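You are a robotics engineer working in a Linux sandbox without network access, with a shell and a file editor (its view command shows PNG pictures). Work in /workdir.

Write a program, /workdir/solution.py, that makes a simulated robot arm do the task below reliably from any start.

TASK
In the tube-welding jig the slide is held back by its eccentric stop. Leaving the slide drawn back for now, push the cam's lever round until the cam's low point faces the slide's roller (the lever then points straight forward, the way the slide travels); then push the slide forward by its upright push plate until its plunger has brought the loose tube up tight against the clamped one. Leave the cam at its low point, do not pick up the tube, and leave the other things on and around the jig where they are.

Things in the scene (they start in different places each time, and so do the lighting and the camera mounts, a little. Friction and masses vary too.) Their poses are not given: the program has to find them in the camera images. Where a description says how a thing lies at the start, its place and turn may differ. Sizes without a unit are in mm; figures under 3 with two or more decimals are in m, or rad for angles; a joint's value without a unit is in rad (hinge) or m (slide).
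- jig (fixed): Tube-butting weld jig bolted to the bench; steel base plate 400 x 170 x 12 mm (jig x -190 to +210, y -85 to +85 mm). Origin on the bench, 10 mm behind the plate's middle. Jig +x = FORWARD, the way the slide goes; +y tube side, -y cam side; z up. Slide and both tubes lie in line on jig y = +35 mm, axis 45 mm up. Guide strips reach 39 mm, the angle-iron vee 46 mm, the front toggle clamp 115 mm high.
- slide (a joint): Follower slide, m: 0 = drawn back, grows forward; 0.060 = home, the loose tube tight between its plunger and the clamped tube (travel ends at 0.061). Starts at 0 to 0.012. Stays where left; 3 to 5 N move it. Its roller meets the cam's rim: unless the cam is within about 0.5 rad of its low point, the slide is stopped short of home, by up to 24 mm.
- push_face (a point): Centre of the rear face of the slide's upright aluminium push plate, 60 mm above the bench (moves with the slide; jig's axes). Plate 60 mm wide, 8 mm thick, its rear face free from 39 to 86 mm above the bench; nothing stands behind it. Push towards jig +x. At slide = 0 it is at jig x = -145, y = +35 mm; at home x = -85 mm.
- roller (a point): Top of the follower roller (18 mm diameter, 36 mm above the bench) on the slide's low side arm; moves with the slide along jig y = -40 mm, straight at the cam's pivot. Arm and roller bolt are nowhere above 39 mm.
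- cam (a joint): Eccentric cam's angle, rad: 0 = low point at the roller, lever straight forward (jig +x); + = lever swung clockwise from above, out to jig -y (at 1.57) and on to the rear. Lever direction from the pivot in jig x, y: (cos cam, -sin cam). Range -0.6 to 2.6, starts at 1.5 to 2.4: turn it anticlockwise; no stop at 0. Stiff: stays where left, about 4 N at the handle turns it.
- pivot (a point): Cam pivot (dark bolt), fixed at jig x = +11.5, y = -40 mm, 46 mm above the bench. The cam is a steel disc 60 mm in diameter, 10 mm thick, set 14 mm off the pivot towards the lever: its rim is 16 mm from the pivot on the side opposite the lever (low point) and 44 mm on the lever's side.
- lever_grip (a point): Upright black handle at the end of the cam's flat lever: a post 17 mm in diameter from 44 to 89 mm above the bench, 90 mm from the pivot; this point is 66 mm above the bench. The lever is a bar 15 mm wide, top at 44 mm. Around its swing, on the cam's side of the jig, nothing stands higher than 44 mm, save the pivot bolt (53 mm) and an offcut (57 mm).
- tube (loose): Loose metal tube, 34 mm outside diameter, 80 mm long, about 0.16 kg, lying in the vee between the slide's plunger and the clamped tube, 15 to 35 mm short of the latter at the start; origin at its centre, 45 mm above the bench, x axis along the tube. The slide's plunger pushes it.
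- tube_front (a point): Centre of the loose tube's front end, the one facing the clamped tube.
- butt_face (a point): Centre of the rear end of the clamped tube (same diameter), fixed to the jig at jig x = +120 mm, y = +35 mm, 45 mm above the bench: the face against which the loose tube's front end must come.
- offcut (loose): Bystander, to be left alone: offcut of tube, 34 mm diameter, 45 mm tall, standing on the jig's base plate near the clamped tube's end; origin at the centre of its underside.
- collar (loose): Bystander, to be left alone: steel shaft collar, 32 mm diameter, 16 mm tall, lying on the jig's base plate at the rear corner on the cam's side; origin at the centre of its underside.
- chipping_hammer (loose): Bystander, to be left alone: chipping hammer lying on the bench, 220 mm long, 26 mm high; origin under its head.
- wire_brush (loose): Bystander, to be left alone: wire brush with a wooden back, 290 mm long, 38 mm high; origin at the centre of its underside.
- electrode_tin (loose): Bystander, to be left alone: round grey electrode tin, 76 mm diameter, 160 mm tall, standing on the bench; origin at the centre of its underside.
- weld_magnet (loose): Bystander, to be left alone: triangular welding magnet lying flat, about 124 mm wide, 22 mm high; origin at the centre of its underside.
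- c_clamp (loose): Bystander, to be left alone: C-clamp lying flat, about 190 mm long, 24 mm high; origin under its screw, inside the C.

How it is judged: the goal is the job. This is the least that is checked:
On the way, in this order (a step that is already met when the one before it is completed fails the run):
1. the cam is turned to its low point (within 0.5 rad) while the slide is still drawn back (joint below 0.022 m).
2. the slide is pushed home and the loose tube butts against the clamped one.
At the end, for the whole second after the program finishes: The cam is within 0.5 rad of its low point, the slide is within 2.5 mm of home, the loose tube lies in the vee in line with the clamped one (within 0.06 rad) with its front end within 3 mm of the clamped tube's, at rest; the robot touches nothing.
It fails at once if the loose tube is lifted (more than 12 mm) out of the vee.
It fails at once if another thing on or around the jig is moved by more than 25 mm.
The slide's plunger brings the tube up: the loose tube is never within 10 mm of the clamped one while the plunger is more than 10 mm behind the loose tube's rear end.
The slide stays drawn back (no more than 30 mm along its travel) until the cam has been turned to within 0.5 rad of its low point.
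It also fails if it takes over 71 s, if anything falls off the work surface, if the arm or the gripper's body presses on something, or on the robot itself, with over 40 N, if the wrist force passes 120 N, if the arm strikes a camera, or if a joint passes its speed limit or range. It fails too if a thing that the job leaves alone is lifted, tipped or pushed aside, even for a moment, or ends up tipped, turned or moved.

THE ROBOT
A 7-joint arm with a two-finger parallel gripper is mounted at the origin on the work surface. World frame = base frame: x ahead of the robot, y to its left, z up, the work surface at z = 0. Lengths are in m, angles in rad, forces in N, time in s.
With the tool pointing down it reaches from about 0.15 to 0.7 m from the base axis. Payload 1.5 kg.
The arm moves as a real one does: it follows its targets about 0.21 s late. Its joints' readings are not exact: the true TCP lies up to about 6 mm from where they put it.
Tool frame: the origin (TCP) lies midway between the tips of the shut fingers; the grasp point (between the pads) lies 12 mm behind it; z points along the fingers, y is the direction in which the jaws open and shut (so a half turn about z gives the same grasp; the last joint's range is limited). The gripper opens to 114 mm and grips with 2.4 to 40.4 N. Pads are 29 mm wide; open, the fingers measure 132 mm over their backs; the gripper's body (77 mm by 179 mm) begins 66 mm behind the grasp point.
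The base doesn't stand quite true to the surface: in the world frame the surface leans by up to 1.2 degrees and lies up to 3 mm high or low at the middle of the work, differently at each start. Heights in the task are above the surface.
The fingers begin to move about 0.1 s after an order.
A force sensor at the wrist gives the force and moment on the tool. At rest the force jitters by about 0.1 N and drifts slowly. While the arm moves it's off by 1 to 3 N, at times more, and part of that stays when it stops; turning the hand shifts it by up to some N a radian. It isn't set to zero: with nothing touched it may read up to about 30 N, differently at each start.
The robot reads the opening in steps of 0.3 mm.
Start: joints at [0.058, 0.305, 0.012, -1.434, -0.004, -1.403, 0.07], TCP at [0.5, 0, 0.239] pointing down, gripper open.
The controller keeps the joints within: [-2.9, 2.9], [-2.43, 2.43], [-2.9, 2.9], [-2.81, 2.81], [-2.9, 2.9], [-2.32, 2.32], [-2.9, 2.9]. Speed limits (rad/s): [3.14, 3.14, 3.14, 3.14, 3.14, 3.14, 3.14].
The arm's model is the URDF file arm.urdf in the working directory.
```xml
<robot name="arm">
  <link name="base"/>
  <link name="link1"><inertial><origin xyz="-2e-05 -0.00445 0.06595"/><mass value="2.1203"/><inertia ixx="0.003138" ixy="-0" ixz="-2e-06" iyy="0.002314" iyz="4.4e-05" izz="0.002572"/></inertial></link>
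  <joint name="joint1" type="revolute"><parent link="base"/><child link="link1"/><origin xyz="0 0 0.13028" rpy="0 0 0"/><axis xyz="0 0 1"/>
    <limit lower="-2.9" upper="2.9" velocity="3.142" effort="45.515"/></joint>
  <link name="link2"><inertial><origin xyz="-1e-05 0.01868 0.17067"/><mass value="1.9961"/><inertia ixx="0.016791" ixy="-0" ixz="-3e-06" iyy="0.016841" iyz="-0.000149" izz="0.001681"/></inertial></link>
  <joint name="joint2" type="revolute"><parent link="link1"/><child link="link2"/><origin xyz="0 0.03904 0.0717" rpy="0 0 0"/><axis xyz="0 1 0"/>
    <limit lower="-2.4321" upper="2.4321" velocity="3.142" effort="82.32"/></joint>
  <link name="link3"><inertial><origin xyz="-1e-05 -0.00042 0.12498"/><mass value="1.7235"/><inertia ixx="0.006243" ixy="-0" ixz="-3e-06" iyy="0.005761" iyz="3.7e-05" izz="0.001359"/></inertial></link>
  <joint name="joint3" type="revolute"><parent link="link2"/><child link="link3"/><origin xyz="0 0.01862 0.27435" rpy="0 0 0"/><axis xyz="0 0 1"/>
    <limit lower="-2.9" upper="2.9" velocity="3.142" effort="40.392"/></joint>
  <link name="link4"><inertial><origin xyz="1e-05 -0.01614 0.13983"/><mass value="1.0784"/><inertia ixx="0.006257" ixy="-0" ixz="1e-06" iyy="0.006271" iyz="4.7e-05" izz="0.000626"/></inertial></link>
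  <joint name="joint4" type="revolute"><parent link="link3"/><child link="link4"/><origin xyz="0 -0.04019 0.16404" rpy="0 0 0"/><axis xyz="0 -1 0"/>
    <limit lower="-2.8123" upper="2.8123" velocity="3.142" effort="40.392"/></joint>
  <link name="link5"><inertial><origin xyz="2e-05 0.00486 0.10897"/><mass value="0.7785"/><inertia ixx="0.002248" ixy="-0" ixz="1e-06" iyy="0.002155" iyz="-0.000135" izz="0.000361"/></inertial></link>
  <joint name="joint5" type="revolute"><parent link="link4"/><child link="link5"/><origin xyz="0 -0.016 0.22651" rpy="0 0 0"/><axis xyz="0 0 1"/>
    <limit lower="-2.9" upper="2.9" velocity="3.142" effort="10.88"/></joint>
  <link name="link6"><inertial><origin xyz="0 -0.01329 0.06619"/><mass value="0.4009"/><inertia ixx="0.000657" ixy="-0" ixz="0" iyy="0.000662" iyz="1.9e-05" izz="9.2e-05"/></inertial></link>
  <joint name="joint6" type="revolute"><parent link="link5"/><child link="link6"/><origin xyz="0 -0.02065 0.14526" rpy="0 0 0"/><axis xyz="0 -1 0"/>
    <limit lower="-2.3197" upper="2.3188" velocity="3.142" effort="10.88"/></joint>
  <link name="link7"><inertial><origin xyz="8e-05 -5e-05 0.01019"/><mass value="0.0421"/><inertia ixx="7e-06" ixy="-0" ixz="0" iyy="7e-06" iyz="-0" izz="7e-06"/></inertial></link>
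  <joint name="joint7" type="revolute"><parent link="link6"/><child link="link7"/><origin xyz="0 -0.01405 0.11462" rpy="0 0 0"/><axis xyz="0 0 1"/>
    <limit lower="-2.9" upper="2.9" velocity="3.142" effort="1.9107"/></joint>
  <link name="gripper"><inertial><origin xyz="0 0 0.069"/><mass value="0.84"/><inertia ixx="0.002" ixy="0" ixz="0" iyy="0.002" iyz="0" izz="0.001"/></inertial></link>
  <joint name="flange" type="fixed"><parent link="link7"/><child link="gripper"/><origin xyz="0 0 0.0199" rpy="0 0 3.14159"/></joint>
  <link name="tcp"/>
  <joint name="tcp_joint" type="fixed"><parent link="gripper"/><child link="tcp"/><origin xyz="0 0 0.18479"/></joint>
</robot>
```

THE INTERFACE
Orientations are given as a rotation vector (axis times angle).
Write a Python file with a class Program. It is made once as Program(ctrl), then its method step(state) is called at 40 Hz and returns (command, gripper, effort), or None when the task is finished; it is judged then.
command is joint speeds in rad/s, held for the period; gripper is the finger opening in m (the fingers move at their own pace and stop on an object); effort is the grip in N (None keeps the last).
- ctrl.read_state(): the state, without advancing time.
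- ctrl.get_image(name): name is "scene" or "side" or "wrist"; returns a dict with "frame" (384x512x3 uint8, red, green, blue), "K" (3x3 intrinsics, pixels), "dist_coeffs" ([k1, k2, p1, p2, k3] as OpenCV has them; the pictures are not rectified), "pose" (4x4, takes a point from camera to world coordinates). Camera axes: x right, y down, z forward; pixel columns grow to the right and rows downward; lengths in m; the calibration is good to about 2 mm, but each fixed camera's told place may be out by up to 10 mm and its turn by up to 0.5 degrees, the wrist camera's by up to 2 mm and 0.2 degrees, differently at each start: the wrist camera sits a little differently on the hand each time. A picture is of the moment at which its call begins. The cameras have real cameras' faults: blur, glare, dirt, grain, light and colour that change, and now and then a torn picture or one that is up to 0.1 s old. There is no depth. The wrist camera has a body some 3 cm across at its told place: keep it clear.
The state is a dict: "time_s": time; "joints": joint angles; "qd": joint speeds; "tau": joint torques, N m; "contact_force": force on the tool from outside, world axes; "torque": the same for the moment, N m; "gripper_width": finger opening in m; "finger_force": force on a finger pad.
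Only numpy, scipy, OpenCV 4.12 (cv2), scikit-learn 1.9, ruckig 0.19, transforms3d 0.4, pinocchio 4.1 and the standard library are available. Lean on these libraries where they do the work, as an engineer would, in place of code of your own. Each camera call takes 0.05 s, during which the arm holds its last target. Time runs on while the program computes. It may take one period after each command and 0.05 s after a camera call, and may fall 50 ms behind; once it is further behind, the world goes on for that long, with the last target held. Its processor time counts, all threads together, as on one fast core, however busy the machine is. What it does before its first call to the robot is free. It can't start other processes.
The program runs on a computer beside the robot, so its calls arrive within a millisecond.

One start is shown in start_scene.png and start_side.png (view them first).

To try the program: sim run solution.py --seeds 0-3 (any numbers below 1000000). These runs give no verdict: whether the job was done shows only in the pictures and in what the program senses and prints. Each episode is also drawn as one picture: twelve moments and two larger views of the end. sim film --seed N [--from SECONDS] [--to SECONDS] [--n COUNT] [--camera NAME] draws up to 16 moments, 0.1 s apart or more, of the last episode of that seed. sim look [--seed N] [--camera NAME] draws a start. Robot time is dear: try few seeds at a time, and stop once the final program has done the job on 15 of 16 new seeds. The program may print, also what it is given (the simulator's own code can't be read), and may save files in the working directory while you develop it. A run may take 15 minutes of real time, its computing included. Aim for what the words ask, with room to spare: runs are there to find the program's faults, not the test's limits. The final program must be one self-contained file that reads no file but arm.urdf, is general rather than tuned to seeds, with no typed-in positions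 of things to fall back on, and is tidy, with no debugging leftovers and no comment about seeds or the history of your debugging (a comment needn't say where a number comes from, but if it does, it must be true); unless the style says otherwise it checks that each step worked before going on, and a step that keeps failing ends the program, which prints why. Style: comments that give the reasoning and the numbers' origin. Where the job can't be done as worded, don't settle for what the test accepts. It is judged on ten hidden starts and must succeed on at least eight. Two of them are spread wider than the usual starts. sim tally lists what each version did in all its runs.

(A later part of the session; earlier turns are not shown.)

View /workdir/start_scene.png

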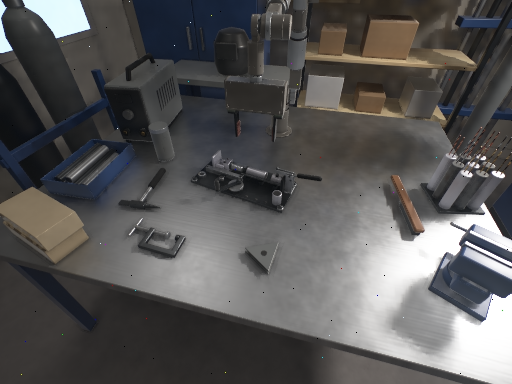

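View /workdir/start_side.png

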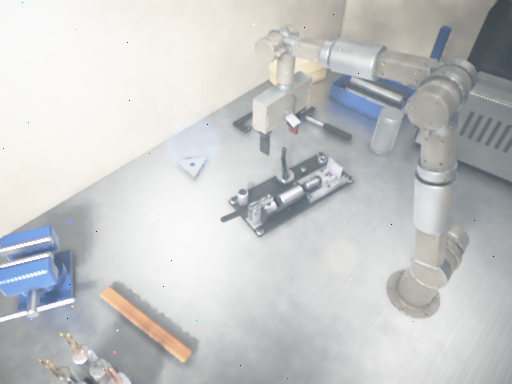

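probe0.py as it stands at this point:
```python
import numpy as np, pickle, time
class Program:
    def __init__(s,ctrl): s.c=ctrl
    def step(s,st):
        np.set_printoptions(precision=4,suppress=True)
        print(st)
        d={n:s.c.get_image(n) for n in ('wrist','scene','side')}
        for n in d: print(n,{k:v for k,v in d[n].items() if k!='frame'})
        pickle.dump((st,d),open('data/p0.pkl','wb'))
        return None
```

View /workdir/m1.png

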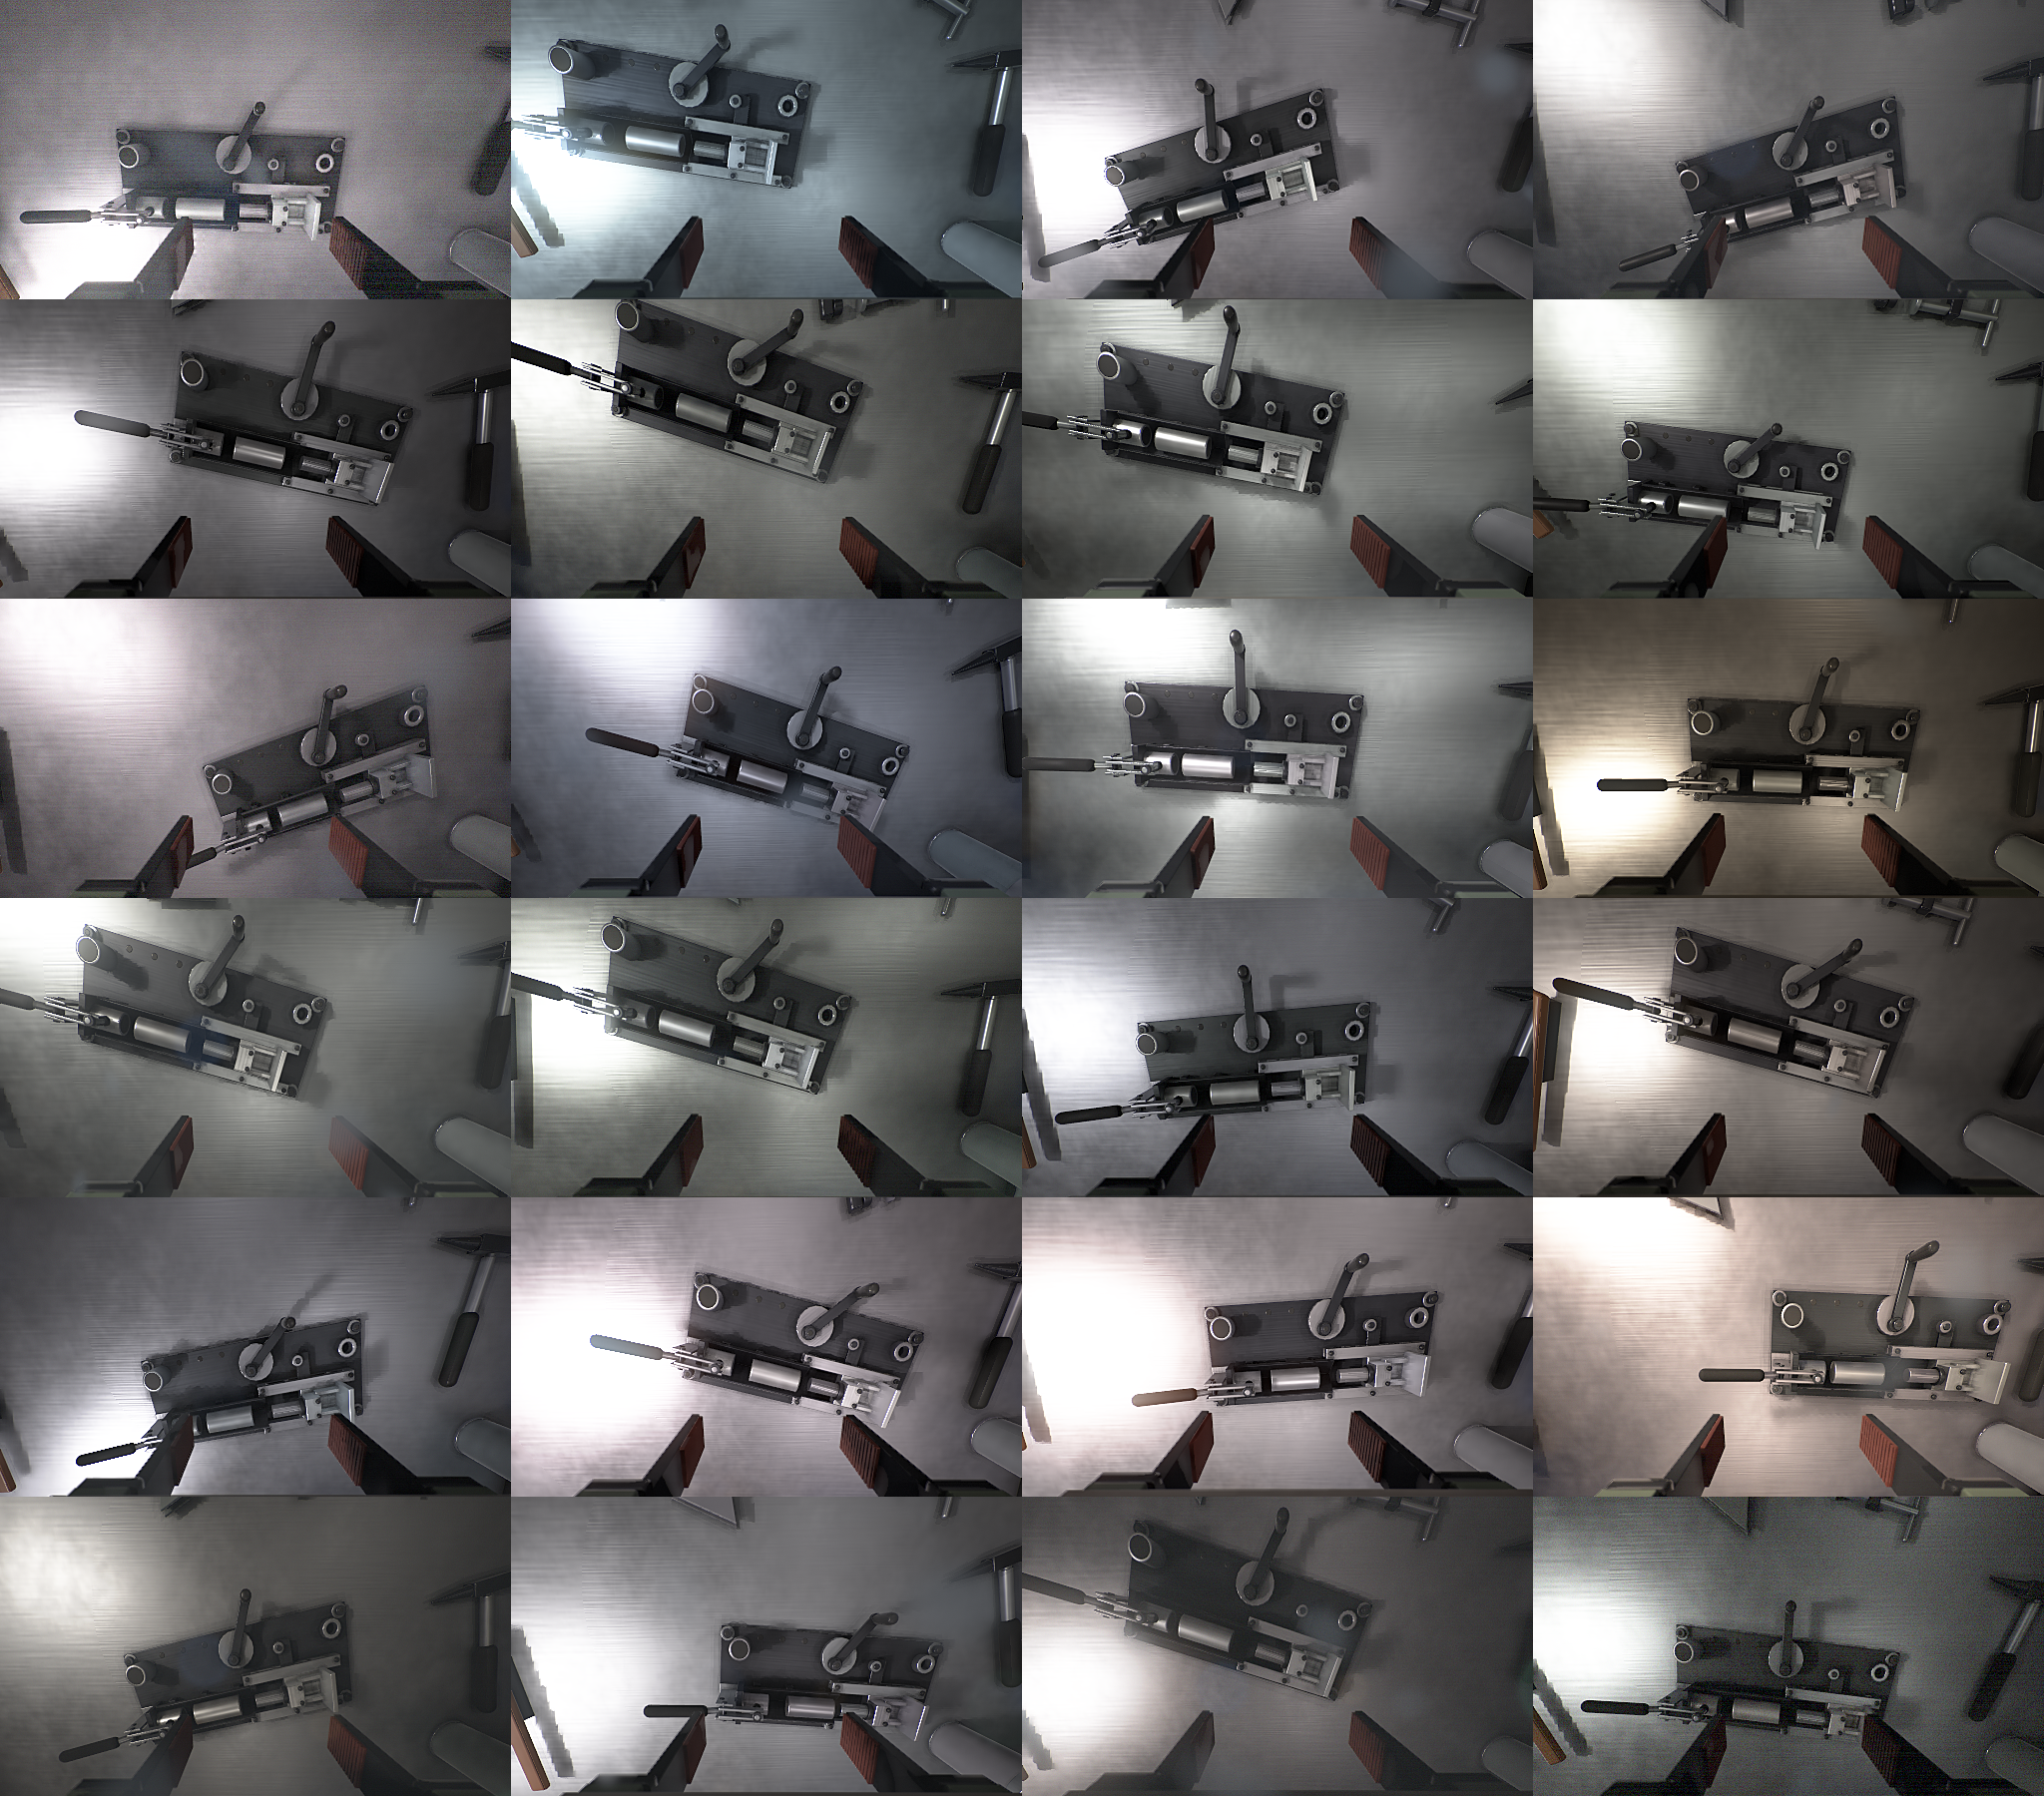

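```bash
cd /workdir; cat > dev1.py <<'E'
import cv2,numpy as np,pickle
from scipy.optimize import minimize
from scipy.ndimage import map_coordinates
st,d=pickle.load(open('data/p0.pkl','rb')); K=d['wrist']['K']; T=d['wrist']['pose']
def proj(P):
    c=(P-T[:3,3])@T[:3,:3]; return c[...,:2]/c[...,2:]*[K[0,0],K[1,1]]+K[:2,2]
def W(p,P):
    c,s=np.cos(p[2]),np.sin(p[2]); return P@np.array([[c,s,0],[-s,c,0],[0,0,1]])+[p[0],p[1],p[3]]
P=[];N=[]
for x in np.arange(-.18,.205,.008):
    P+=[(x,-.085,.012),(x,.085,.012)];N+=[(0,-1,0),(0,1,0)]
for y in np.arange(-.08,.082,.008):
    P+=[(-.19,y,.012),(.21,y,.012)];N+=[(-1,0,0),(1,0,0)]
P=np.array(P);N=np.array(N,float)
res=[];acc={z:[] for z in (.012,.039,.046,.062)}
for i in range(30):
    im=cv2.imread(f'looks/w{i}.png');g=np.log(im.mean(2).astype('f4')+10)
    X,Y=np.meshgrid(np.arange(.1,.9,.004),np.arange(-.5,.5,.004))
    uv=proj(np.dstack([X,Y,X*0+.012])).astype('f4'); o=cv2.GaussianBlur(cv2.remap(cv2.GaussianBlur(g,(0,0),1),uv,None,1),(0,0),1)
    gy,gx=np.gradient(o);m=np.hypot(gx,gy)+.03;G=np.dstack([gx/m,gy/m])
    best=(-1e9,)
    for a in np.radians(np.arange(50,130,2)):
        t=np.zeros((121,121,2),'f4');q=np.round(W([0,0,a,0],P)[:,:2]/.004).astype(int)+60;t[q[:,1],q[:,0]]=W([0,0,a,0],N)[:,:2]
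        r=cv2.matchTemplate(G,t,cv2.TM_CCORR);_,v,_,l=cv2.minMaxLoc(r)
        if v>best[0]:best=(v,X[0,l[0]+60],Y[l[1]+60,0],a)
    gs=cv2.GaussianBlur(g,(0,0),.8)
    def f(p):
        p=p*[.01,.01,.05,.02]+p0
        a=proj(W(p,P+N*.002));b=proj(W(p,P-N*.002));dd=map_coordinates(gs,a.T[::-1],order=1)-map_coordinates(gs,b.T[::-1],order=1)
        return -np.mean(dd/(abs(dd)+.3))
    p0=np.array([*best[1:],0]);r=minimize(f,np.zeros(4),method='Nelder-Mead',options=dict(initial_simplex=np.vstack([np.zeros(4),np.eye(4)*.3])));p=r.x*[.01,.01,.05,.02]+p0
    print(i,round(best[0]/len(P),2),p.round(4),round(r.fun,2));res.append(p)
    for z in acc:
        X,Y=np.meshgrid(np.arange(-.22,.24,1/3000),np.arange(.11,-.11,-1/3000))
        o=cv2.remap(g,proj(W(p,np.dstack([X,Y,X*0+z]))).astype('f4'),None,cv2.INTER_CUBIC);acc[z].append((o-o[100:-100,100:-100].mean())/o[100:-100,100:-100].std())
out=[]
for z in (.012,.039):
    o=np.clip(np.median(acc[z],0)*55+110,0,255).astype('u1');o=cv2.cvtColor(o,8)
    for x in range(-200,240,20): cv2.line(o,((x+220)*3,0),((x+220)*3,10),(0,0,255));cv2.putText(o,str(x),((x+220)*3-12,24),0,.4,(0,0,255))
    for y in range(-100,110,20): cv2.line(o,(0,(110-y)*3),(10,(110-y)*3),(0,0,255));cv2.putText(o,str(y),(12,(110-y)*3+4),0,.4,(0,0,255))
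    out.append(o)
cv2.imwrite('m1.png',np.vstack(out))
E
python dev1.py
```

View /workdir/m1.png

```text
0 0.69 [0.5285 0.0492 1.2778 0.0056] -0.39
1 0.55 [0.5401 0.0267 1.9854 0.0024] -0.3
2 0.67 [ 0.573  -0.0768  1.324  -0.0046] -0.44
3 0.66 [ 0.5033  0.0114  1.6977 -0.003 ] -0.44
4 0.59 [ 0.5414 -0.0771  1.3199  0.0041] -0.44
5 0.6 [ 0.495  -0.0607  1.4309 -0.0022] -0.3
6 0.63 [0.4899 0.0328 1.51   0.0027] -0.27
7 0.62 [0.5868 0.1271 1.4257 0.0106] -0.5
8 0.65 [0.5038 0.0847 1.8452 0.0022] -0.47
9 0.62 [ 0.4941 -0.021   1.8543 -0.0022] -0.4
10 0.64 [ 0.5629 -0.0631  1.3692 -0.0033] -0.42
11 0.71 [ 0.617   0.0439  1.2843 -0.0028] -0.55
12 0.71 [0.5776 0.0893 1.3986 0.0054] -0.5
13 0.66 [0.479  0.0842 1.4553 0.0044] -0.43
14 0.58 [ 0.4994 -0.1298  1.9023 -0.002 ] -0.4
15 0.64 [ 5.1680e-01 -5.8900e-02  1.2844e+00 -1.0000e-04] -0.43
16 0.69 [0.5483 0.0475 1.512  0.0039] -0.45
17 0.66 [ 5.2910e-01 -3.6600e-02  1.5449e+00 -3.0000e-04] -0.38
18 0.68 [0.5841 0.0842 1.3158 0.0056] -0.46
19 0.75 [5.9160e-01 6.0000e-02 1.2977e+00 6.0000e-04] -0.53
20 0.68 [0.5147 0.0258 1.6543 0.0023] -0.47
21 0.76 [ 0.5831 -0.0076  1.3299  0.0036] -0.57
22 0.65 [ 0.4769 -0.0116  1.7356 -0.004 ] -0.36
23 0.55 [ 0.5265 -0.0714  1.3432  0.0111] -0.41
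24 0.61 [ 0.5341 -0.0891  1.6336 -0.0058] -0.43
25 0.57 [ 5.335e-01 -1.799e-01  1.497e+00 -4.000e-04] -0.28
26 0.6 [0.4906 0.0149 1.7929 0.    ] -0.34
27 0.64 [ 0.4809 -0.1203  1.5115 -0.0016] -0.38
28 0.64 [0.5817 0.0404 1.2824 0.0101] -0.38
29 0.65 [ 0.4707 -0.0047  1.4613  0.0019] -0.41
```

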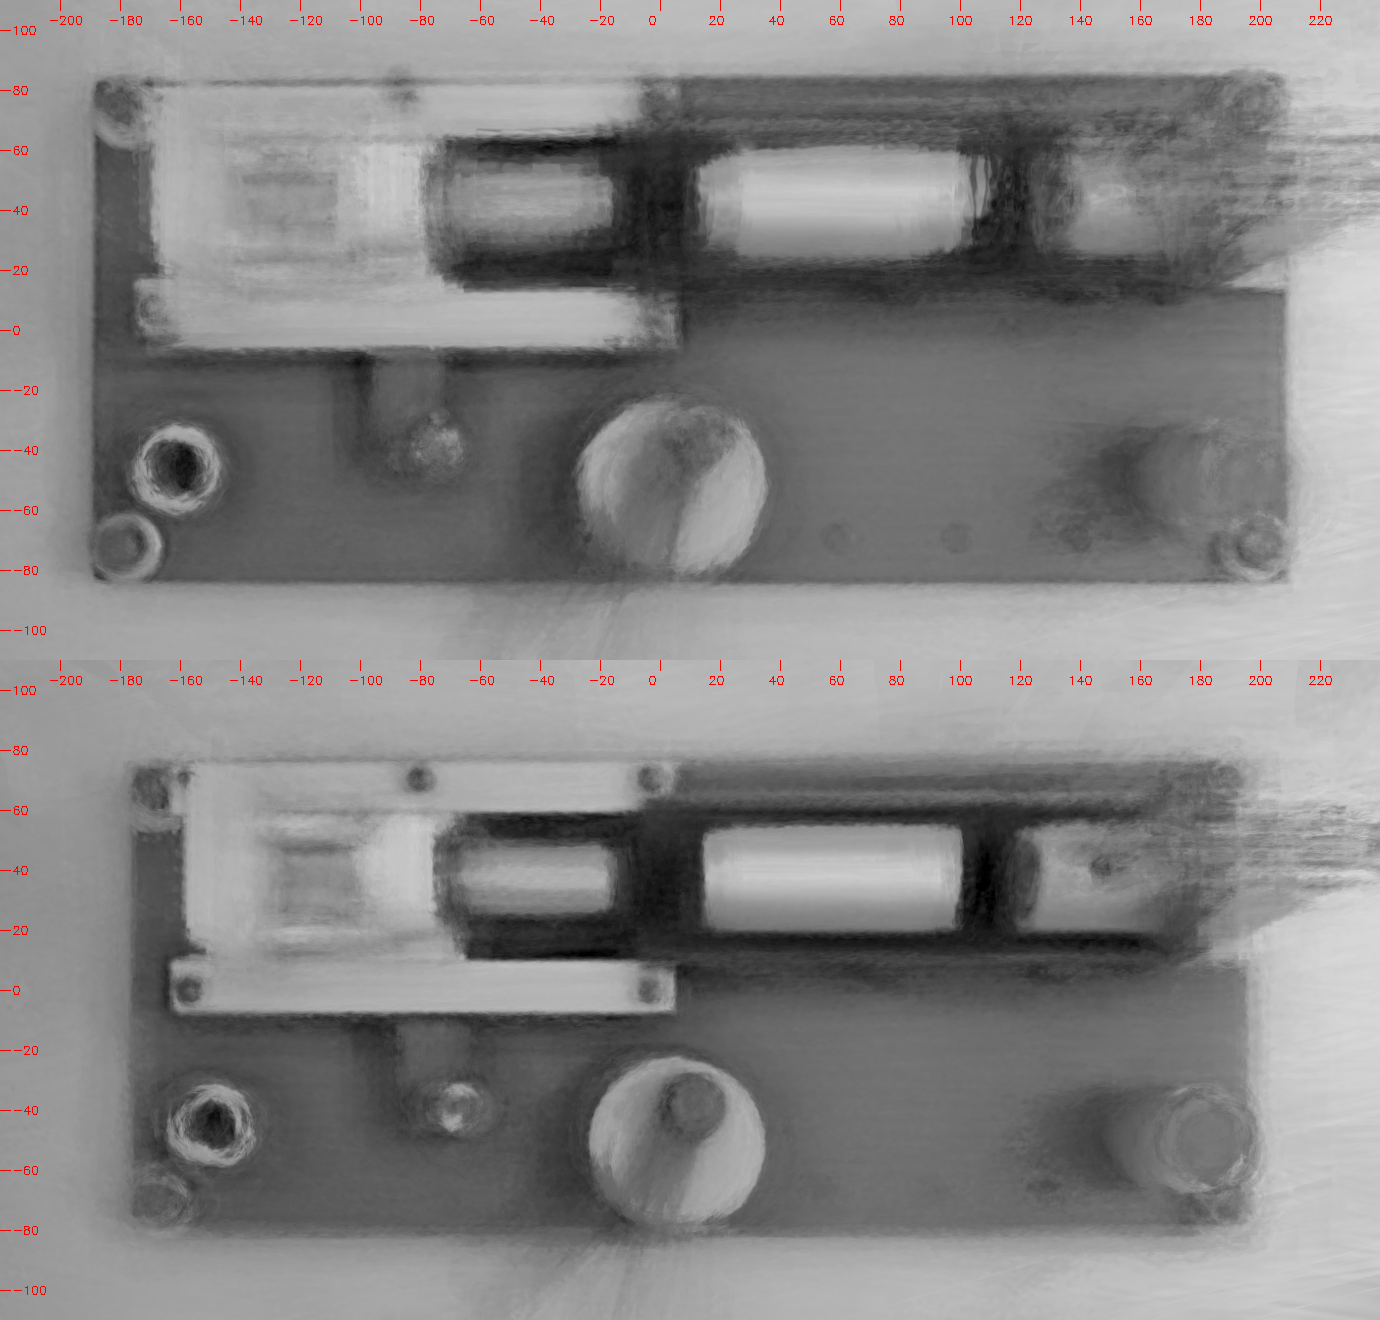

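```bash
cd /workdir; cat > probe1.py <<'E'
import numpy as np, pickle, pinocchio as pin
from scipy.spatial.transform import Rotation as Ro
DT=.025
def rz(a): return Ro.from_euler('z',a).as_matrix()
class Program:
    def __init__(s,ctrl):
        s.c=ctrl; s.m=pin.buildModelFromUrdf('arm.urdf'); s.d=s.m.createData(); s.f=s.m.getFrameId('tcp'); s.g=s.run(); s.w=.114; s.log=[]; s.views=[]
    def fk(s,q):
        pin.framesForwardKinematics(s.m,s.d,q); return s.d.oMf[s.f].copy()
    def step(s,st):
        s.st=st; return next(s.g,None)
    def servo(s,p,h):
        M=s.fk(s.q); J=pin.computeFrameJacobian(s.m,s.d,s.q,s.f,pin.LOCAL_WORLD_ALIGNED)
        e=np.r_[p-M.translation,pin.log3(rz(h)@s.R0@M.rotation.T)]
        Ji=J.T@np.linalg.inv(J@J.T+1e-5*np.eye(6)); v=Ji@e/DT+(np.eye(7)-Ji@J)@(np.array([0,0,-1,0,-1,0,0])*s.q)
        v/=max(1,abs(v).max()/1.8); s.q=s.q+v*DT; s.p=p; s.h=h
        s.log.append(np.r_[s.st['time_s'],p,s.fk(s.st['joints']).translation,s.st['contact_force'],s.q,s.st['joints']])
        return v,s.w,20.
    def move(s,p,h,T):
        p0,h0=s.p,s.h;n=int(T/DT)
        for i in range(1,n+1):
            u=i/n;u=u**3*(10-15*u+6*u*u); yield s.servo(p0+(p-p0)*u,h0+(h-h0)*u)
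        for i in range(24): yield s.servo(p,h)
        print((s.fk(s.st['joints']).translation-p)*1e3, s.st['contact_force'],s.q)
        s.views.append((s.st,{n:s.c.get_image(n) for n in ('wrist','side','scene')}))
        print((s.fk(s.st['joints']).inverse().homogeneous@s.views[-1][1]['wrist']['pose'])[:3,3])
    def run(s):
        np.set_printoptions(precision=4,suppress=True,linewidth=200)
        s.q=np.array(s.st['joints']);M=s.fk(s.q);print(M);s.R0=np.round(M.rotation);s.p=M.translation;s.h=0
        o=np.array([.5285,.0492,0]);y=1.2778;W=lambda *p:o+rz(y)@np.array(p)
        yield from s.move(W(-.07,.055,.17),y-np.pi/2,1.5)
        yield from s.move(W(.08,.055,.17),y-np.pi/2,1.5)
        s.w=0
        yield from s.move(W(.10,-.05,.14),y,2.5)
        yield from s.move(W(-.18,.035,.14),y,2)
        s.w=.114
        yield from s.move(W(-.03,.035,.15),y,2)
        pickle.dump((s.views,np.array(s.log)),open('data/p1.pkl','wb'))
E
sim run probe1.py --seeds 0; python -c "
import cv2,numpy as np,pickle
v,l=pickle.load(open('data/p1.pkl','rb'))
R=lambda a:cv2.resize(a[...,::-1],(1024,640),interpolation=2)
w=[R(x[1]['wrist']['frame'][:320]) for x in v]
w.append(np.hstack([cv2.resize(v[i][1][c]['frame'][y:y+125,x:x+100,::-1],(512,640),interpolation=2) for i,c,x,y in ((2,'side',180,110),(2,'scene',235,95))]))
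cv2.imwrite('m1.png',np.vstack([np.hstack(w[2*i:2*i+2]) for i in range(3)]))
"
```

View /workdir/m1.png

```text
seed 0: ran (14.55 s)
  peaks (forces smoothed over 0.04 s; joint_speed as a share of its limit): {'wrist_N': 1.11, 'joint_speed': 0.37}
  printed:
      R =
        0.99999   0.0037877 -0.00253699
     0.00380202   -0.999977  0.00566228
    -0.00251549 -0.00567187   -0.999981
      p =   0.499013 0.00395014   0.236462
    
    [ 1.3288 -3.589   1.9628] [  5.6942   6.9729 -12.9688] [ 0.0924  0.2556 -0.0291 -1.6934  0.0079 -1.1927  0.3542]
    [ 0.0777 -0.0152 -0.164 ]
    [ 2.3641 -3.6577  2.0533] [  5.4701   6.8145 -12.8299] [ 0.3154  0.3813  0.0353 -1.5151 -0.0139 -1.2454  0.6456]
    [ 0.0777 -0.0152 -0.1639]
    [ 2.0788 -4.066   2.0608] [ -1.5863   4.7123 -12.7968] [ 0.206   0.6172  0.1052 -1.2201 -0.063  -1.3075 -0.9694]
    [ 0.0777 -0.0152 -0.1639]
    [ 0.8876 -3.0617  1.9158] [ -1.4347   4.4967 -12.8172] [-0.1409  0.2896 -0.0452 -1.737   0.0144 -1.1153 -1.4683]
    [ 0.0777 -0.0152 -0.1639]
    [ 1.6873 -3.7563  1.9251] [ -1.3825   4.691  -12.9038] [ 0.11    0.3317  0.0275 -1.6447 -0.0097 -1.1653 -1.1379]
    [ 0.0777 -0.0152 -0.164 ]
seed 0 drawn, picture: /workdir/pics/film_2_0.png
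1 run
```

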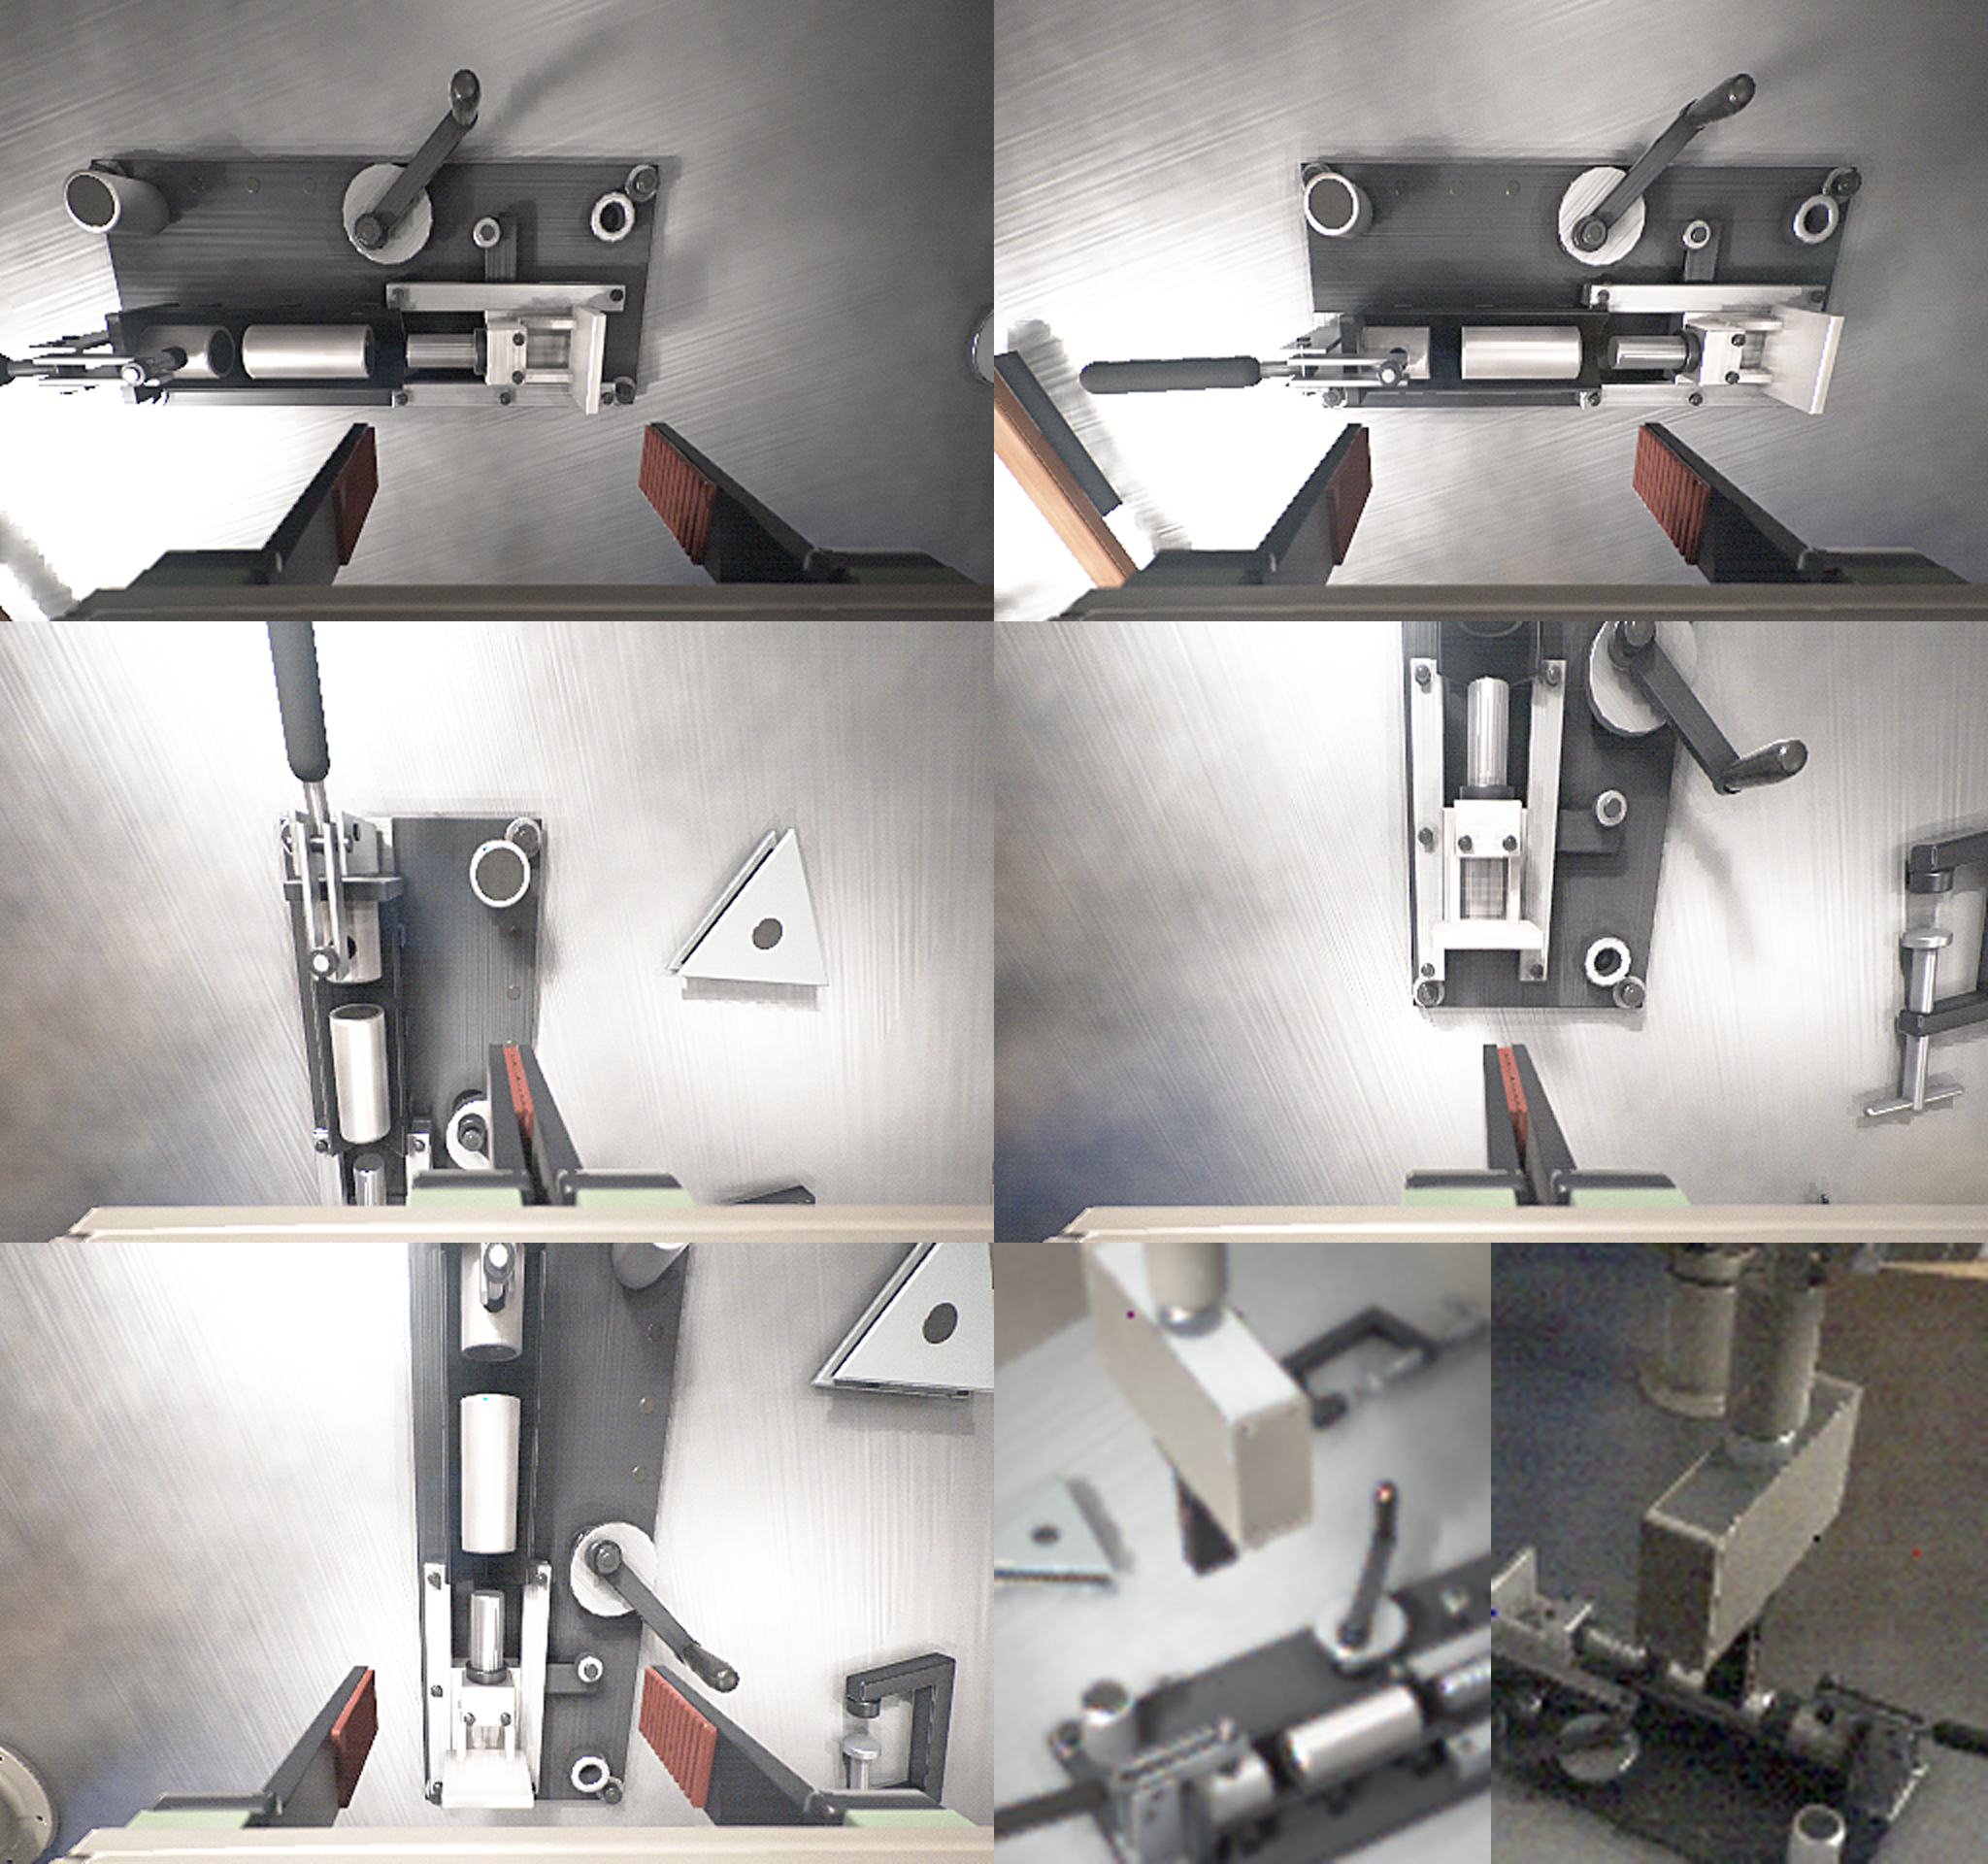

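```bash
cd /workdir; cat > dev2.py <<'E'
import cv2,numpy as np,pickle
from scipy.optimize import minimize
from scipy.ndimage import map_coordinates
from scipy.spatial.transform import Rotation as Ro
np.set_printoptions(precision=4,suppress=True,linewidth=200)
v,l=pickle.load(open('data/p1.pkl','rb'))
for r in list(l[:100:5])+list(l[100::30]): print(r[0].round(2),(r[17:24]-r[10:17])*1e3,r[7:10])
V=[x[1]['wrist'] for x in v]
for w in V: w['g']=cv2.GaussianBlur(np.log(w['frame'].mean(2).astype('f4')+40),(0,0),.8)
def proj(w,P):
    T=w['pose'];K=w['K'];c=(P-T[:3,3])@T[:3,:3]; return c[...,:2]/c[...,2:]*[K[0,0],K[1,1]]+K[:2,2]
def W(p,P): return P@Ro.from_euler('xyz',[p[4],p[5],p[2]]).as_matrix().T+[p[0],p[1],p[3]]
P=[];N=[]
for x in np.arange(-.18,.205,.004):
    P+=[(x,-.085,.012),(x,.085,.012)];N+=[(0,-1,0),(0,1,0)]
for y in np.arange(-.08,.082,.004):
    P+=[(-.19,y,.012),(.21,y,.012)];N+=[(-1,0,0),(1,0,0)]
P=np.array(P);N=np.array(N,float);S=np.array([.01,.01,.05,.02,.05,.05]);p0=np.array([.5285,.0492,1.2778,0.003,0,0])
def f(p):
    p=p*S+p0;t=0
    for w in V:
        a=proj(w,W(p,P+N*.0012));b=proj(w,W(p,P-N*.0012));dd=map_coordinates(w['g'],a.T[::-1],order=1,mode='nearest')-map_coordinates(w['g'],b.T[::-1],order=1,mode='nearest');t-=np.mean(dd/(abs(dd)+.3))
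    return t
r=minimize(f,np.zeros(6),method='Nelder-Mead',options=dict(initial_simplex=np.vstack([np.zeros(6),np.eye(6)*.2])));p=r.x*S+p0;print(p)
out=[]
for w in (V[0],V[1],V[3]):
    X,Y=np.meshgrid(np.arange(-.22,.24,1/3000),np.arange(.10,-.12,-1/3000))
    o=cv2.remap(w['frame'][...,::-1].copy(),proj(w,W(p,np.dstack([X,Y,X*0+.038]))).astype('f4'),None,cv2.INTER_CUBIC)
    for x in range(-200,240,20):
        cv2.putText(o,str(x),((x+220)*3-12,24),0,.4,(0,0,255))
        for y in range(-100,110,20): cv2.circle(o,((x+220)*3,(100-y)*3),1,(0,0,255))
    for y in range(-100,110,20): cv2.putText(o,str(y),(12,(100-y)*3+4),0,.4,(0,0,255))
    out.append(o)
cv2.imwrite('m1.png',np.vstack(out))
E
python dev2.py
```

View /workdir/m1.png

```text
0.0 [-4.732   1.6324  1.3828  2.8056  5.4636 -3.3231 -8.1538] [  3.962    7.6291 -12.7796]
0.12 [-5.5683  1.7662  2.9871  4.9359  3.5648 -4.793  -8.8765] [  4.1367   7.323  -12.7327]
0.25 [ -6.387    2.8074   4.9194  14.7212  -1.9926 -11.4347 -13.992 ] [  4.044    7.289  -12.8966]
0.38 [ -8.6209   5.5879   7.4677  31.8611  -5.5471 -22.731  -27.3335] [  3.862    7.5159 -12.2165]
0.5 [-11.3011   8.9197  10.7253  48.31    -8.1011 -35.9722 -44.1239] [  4.2799   7.3576 -12.5976]
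0.62 [-13.4214  11.4895  13.2516  62.188  -10.2269 -47.7779 -59.7426] [  4.1124   7.4196 -12.8846]
0.75 [-14.2886  12.4748  14.4127  70.7436 -10.1705 -55.7188 -70.5546] [  3.9877   6.9857 -12.3109]
0.88 [-13.8181  11.9867  13.5779  72.5166  -9.7782 -58.2063 -74.4149] [  4.6817   7.1724 -12.9867]
1.0 [-11.9721  10.2315  10.9135  67.3999  -8.9559 -54.9389 -70.3807] [  5.0904   7.2851 -13.2139]
1.12 [ -8.9412   7.8904   6.7717  56.348   -7.8416 -46.3952 -59.1391] [  5.0207   7.3422 -12.9322]
1.25 [ -5.338    5.4738   1.8728  41.5582  -6.4121 -34.1192 -42.8742] [  5.0888   6.9506 -12.8824]
1.38 [ -1.7946   3.4065  -2.8081  26.2323  -5.0935 -20.8423 -25.448 ] [  5.3337   7.314  -13.3281]
1.5 [  0.8135   1.9426  -6.3458  14.2988  -4.1457 -10.3898 -11.6994] [  5.4952   7.1411 -12.9852]
1.62 [ 3.1276  1.2411 -9.1855  8.7109 -3.3339 -5.4364 -5.0795] [  5.5633   7.0159 -12.6099]
1.75 [  3.6989   0.8498 -10.0081   6.7972  -2.6002  -3.6215  -2.6706] [  5.8208   7.0952 -13.0778]
1.88 [ 3.2252  0.7832 -8.9331  6.1506 -3.1137 -2.9879 -1.8557] [  5.5689   7.0043 -12.9086]
2.0 [ 2.304   0.7522 -8.0364  5.8529 -3.4638 -2.861  -1.4946] [  5.7081   6.8896 -12.846 ]
2.28 [-0.6628  0.2659 -4.953   5.2527 -4.4136 -2.8679 -0.9318] [  5.6357   7.206  -13.0271]
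2.4 [-2.7938 -0.498  -7.2514  4.0463 -3.8842 -2.4601 -5.3889] [  5.6388   7.1536 -13.0266]
2.52 [-11.438   -3.8073 -11.661   -0.4726  -2.7877  -1.2407 -18.3946] [  5.4486   6.8355 -12.9915]
2.65 [-27.4545 -10.6966 -17.5489 -10.116   -1.2655   1.4839 -37.6504] [  5.8889   6.6856 -12.9453]
3.4 [-41.1544 -32.3458 -13.4447 -40.5361   1.2835  14.1513 -55.3758] [  5.2364   6.7586 -12.5682]
4.15 [-7.34   -1.1163  4.0785  3.6335 -8.0712 -2.6937  2.3293] [  5.2992   7.0065 -12.8164]
5.05 [ 13.3854 -11.8477 -17.4316  -8.1893   1.4682  -1.3504  89.6675] [  5.1234   6.7829 -12.8413]
5.8 [ 34.6215 -36.4716 -43.3725 -38.7721  18.5367   7.0486 264.0454] [  2.6726   7.3598 -12.652 ]
6.55 [  1.2767 -21.5942  -3.5857 -24.9682  -1.419    5.3521 133.7412] [ -1.6485   5.0219 -12.9847]
7.3 [-15.96    -2.9145  20.6068   0.3037 -18.5762  -2.8818   8.9539] [ -1.572    4.822  -12.8422]
8.2 [  8.9034  35.5412  19.9498  60.4662 -19.8426 -25.7912  30.7117] [ -1.709    4.8688 -12.9682]
8.95 [ 71.9454  65.0939  27.6565 104.4379 -17.4546 -37.3117 105.7707] [ -2.7247   4.0352 -13.1903]
9.7 [14.5985  6.5854 -7.6727 14.0878 -3.2928 -7.8337 13.489 ] [ -1.5608   4.5707 -12.8174]
10.6 [ 0.6038  0.6557 -7.0751  5.6195 -3.6373 -2.5556 -2.618 ] [ -1.2984   4.7903 -12.5718]
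11.35 [-47.585   -3.239  -20.9497  -9.6694   0.7557   4.5711 -62.9999] [ -2.0515   4.4501 -12.7553]
12.1 [-32.2773 -11.5877  -8.8203 -13.4717  -2.4663   8.6164 -38.7079] [ -1.5597   4.6956 -13.0778]
12.85 [-6.2192 -0.7797  2.7186  4.063  -7.3414 -2.6468  1.4797] [ -1.5277   4.6945 -12.7478]
[ 0.5263  0.0445  1.2698  0.0041  0.0129 -0.0338]
```

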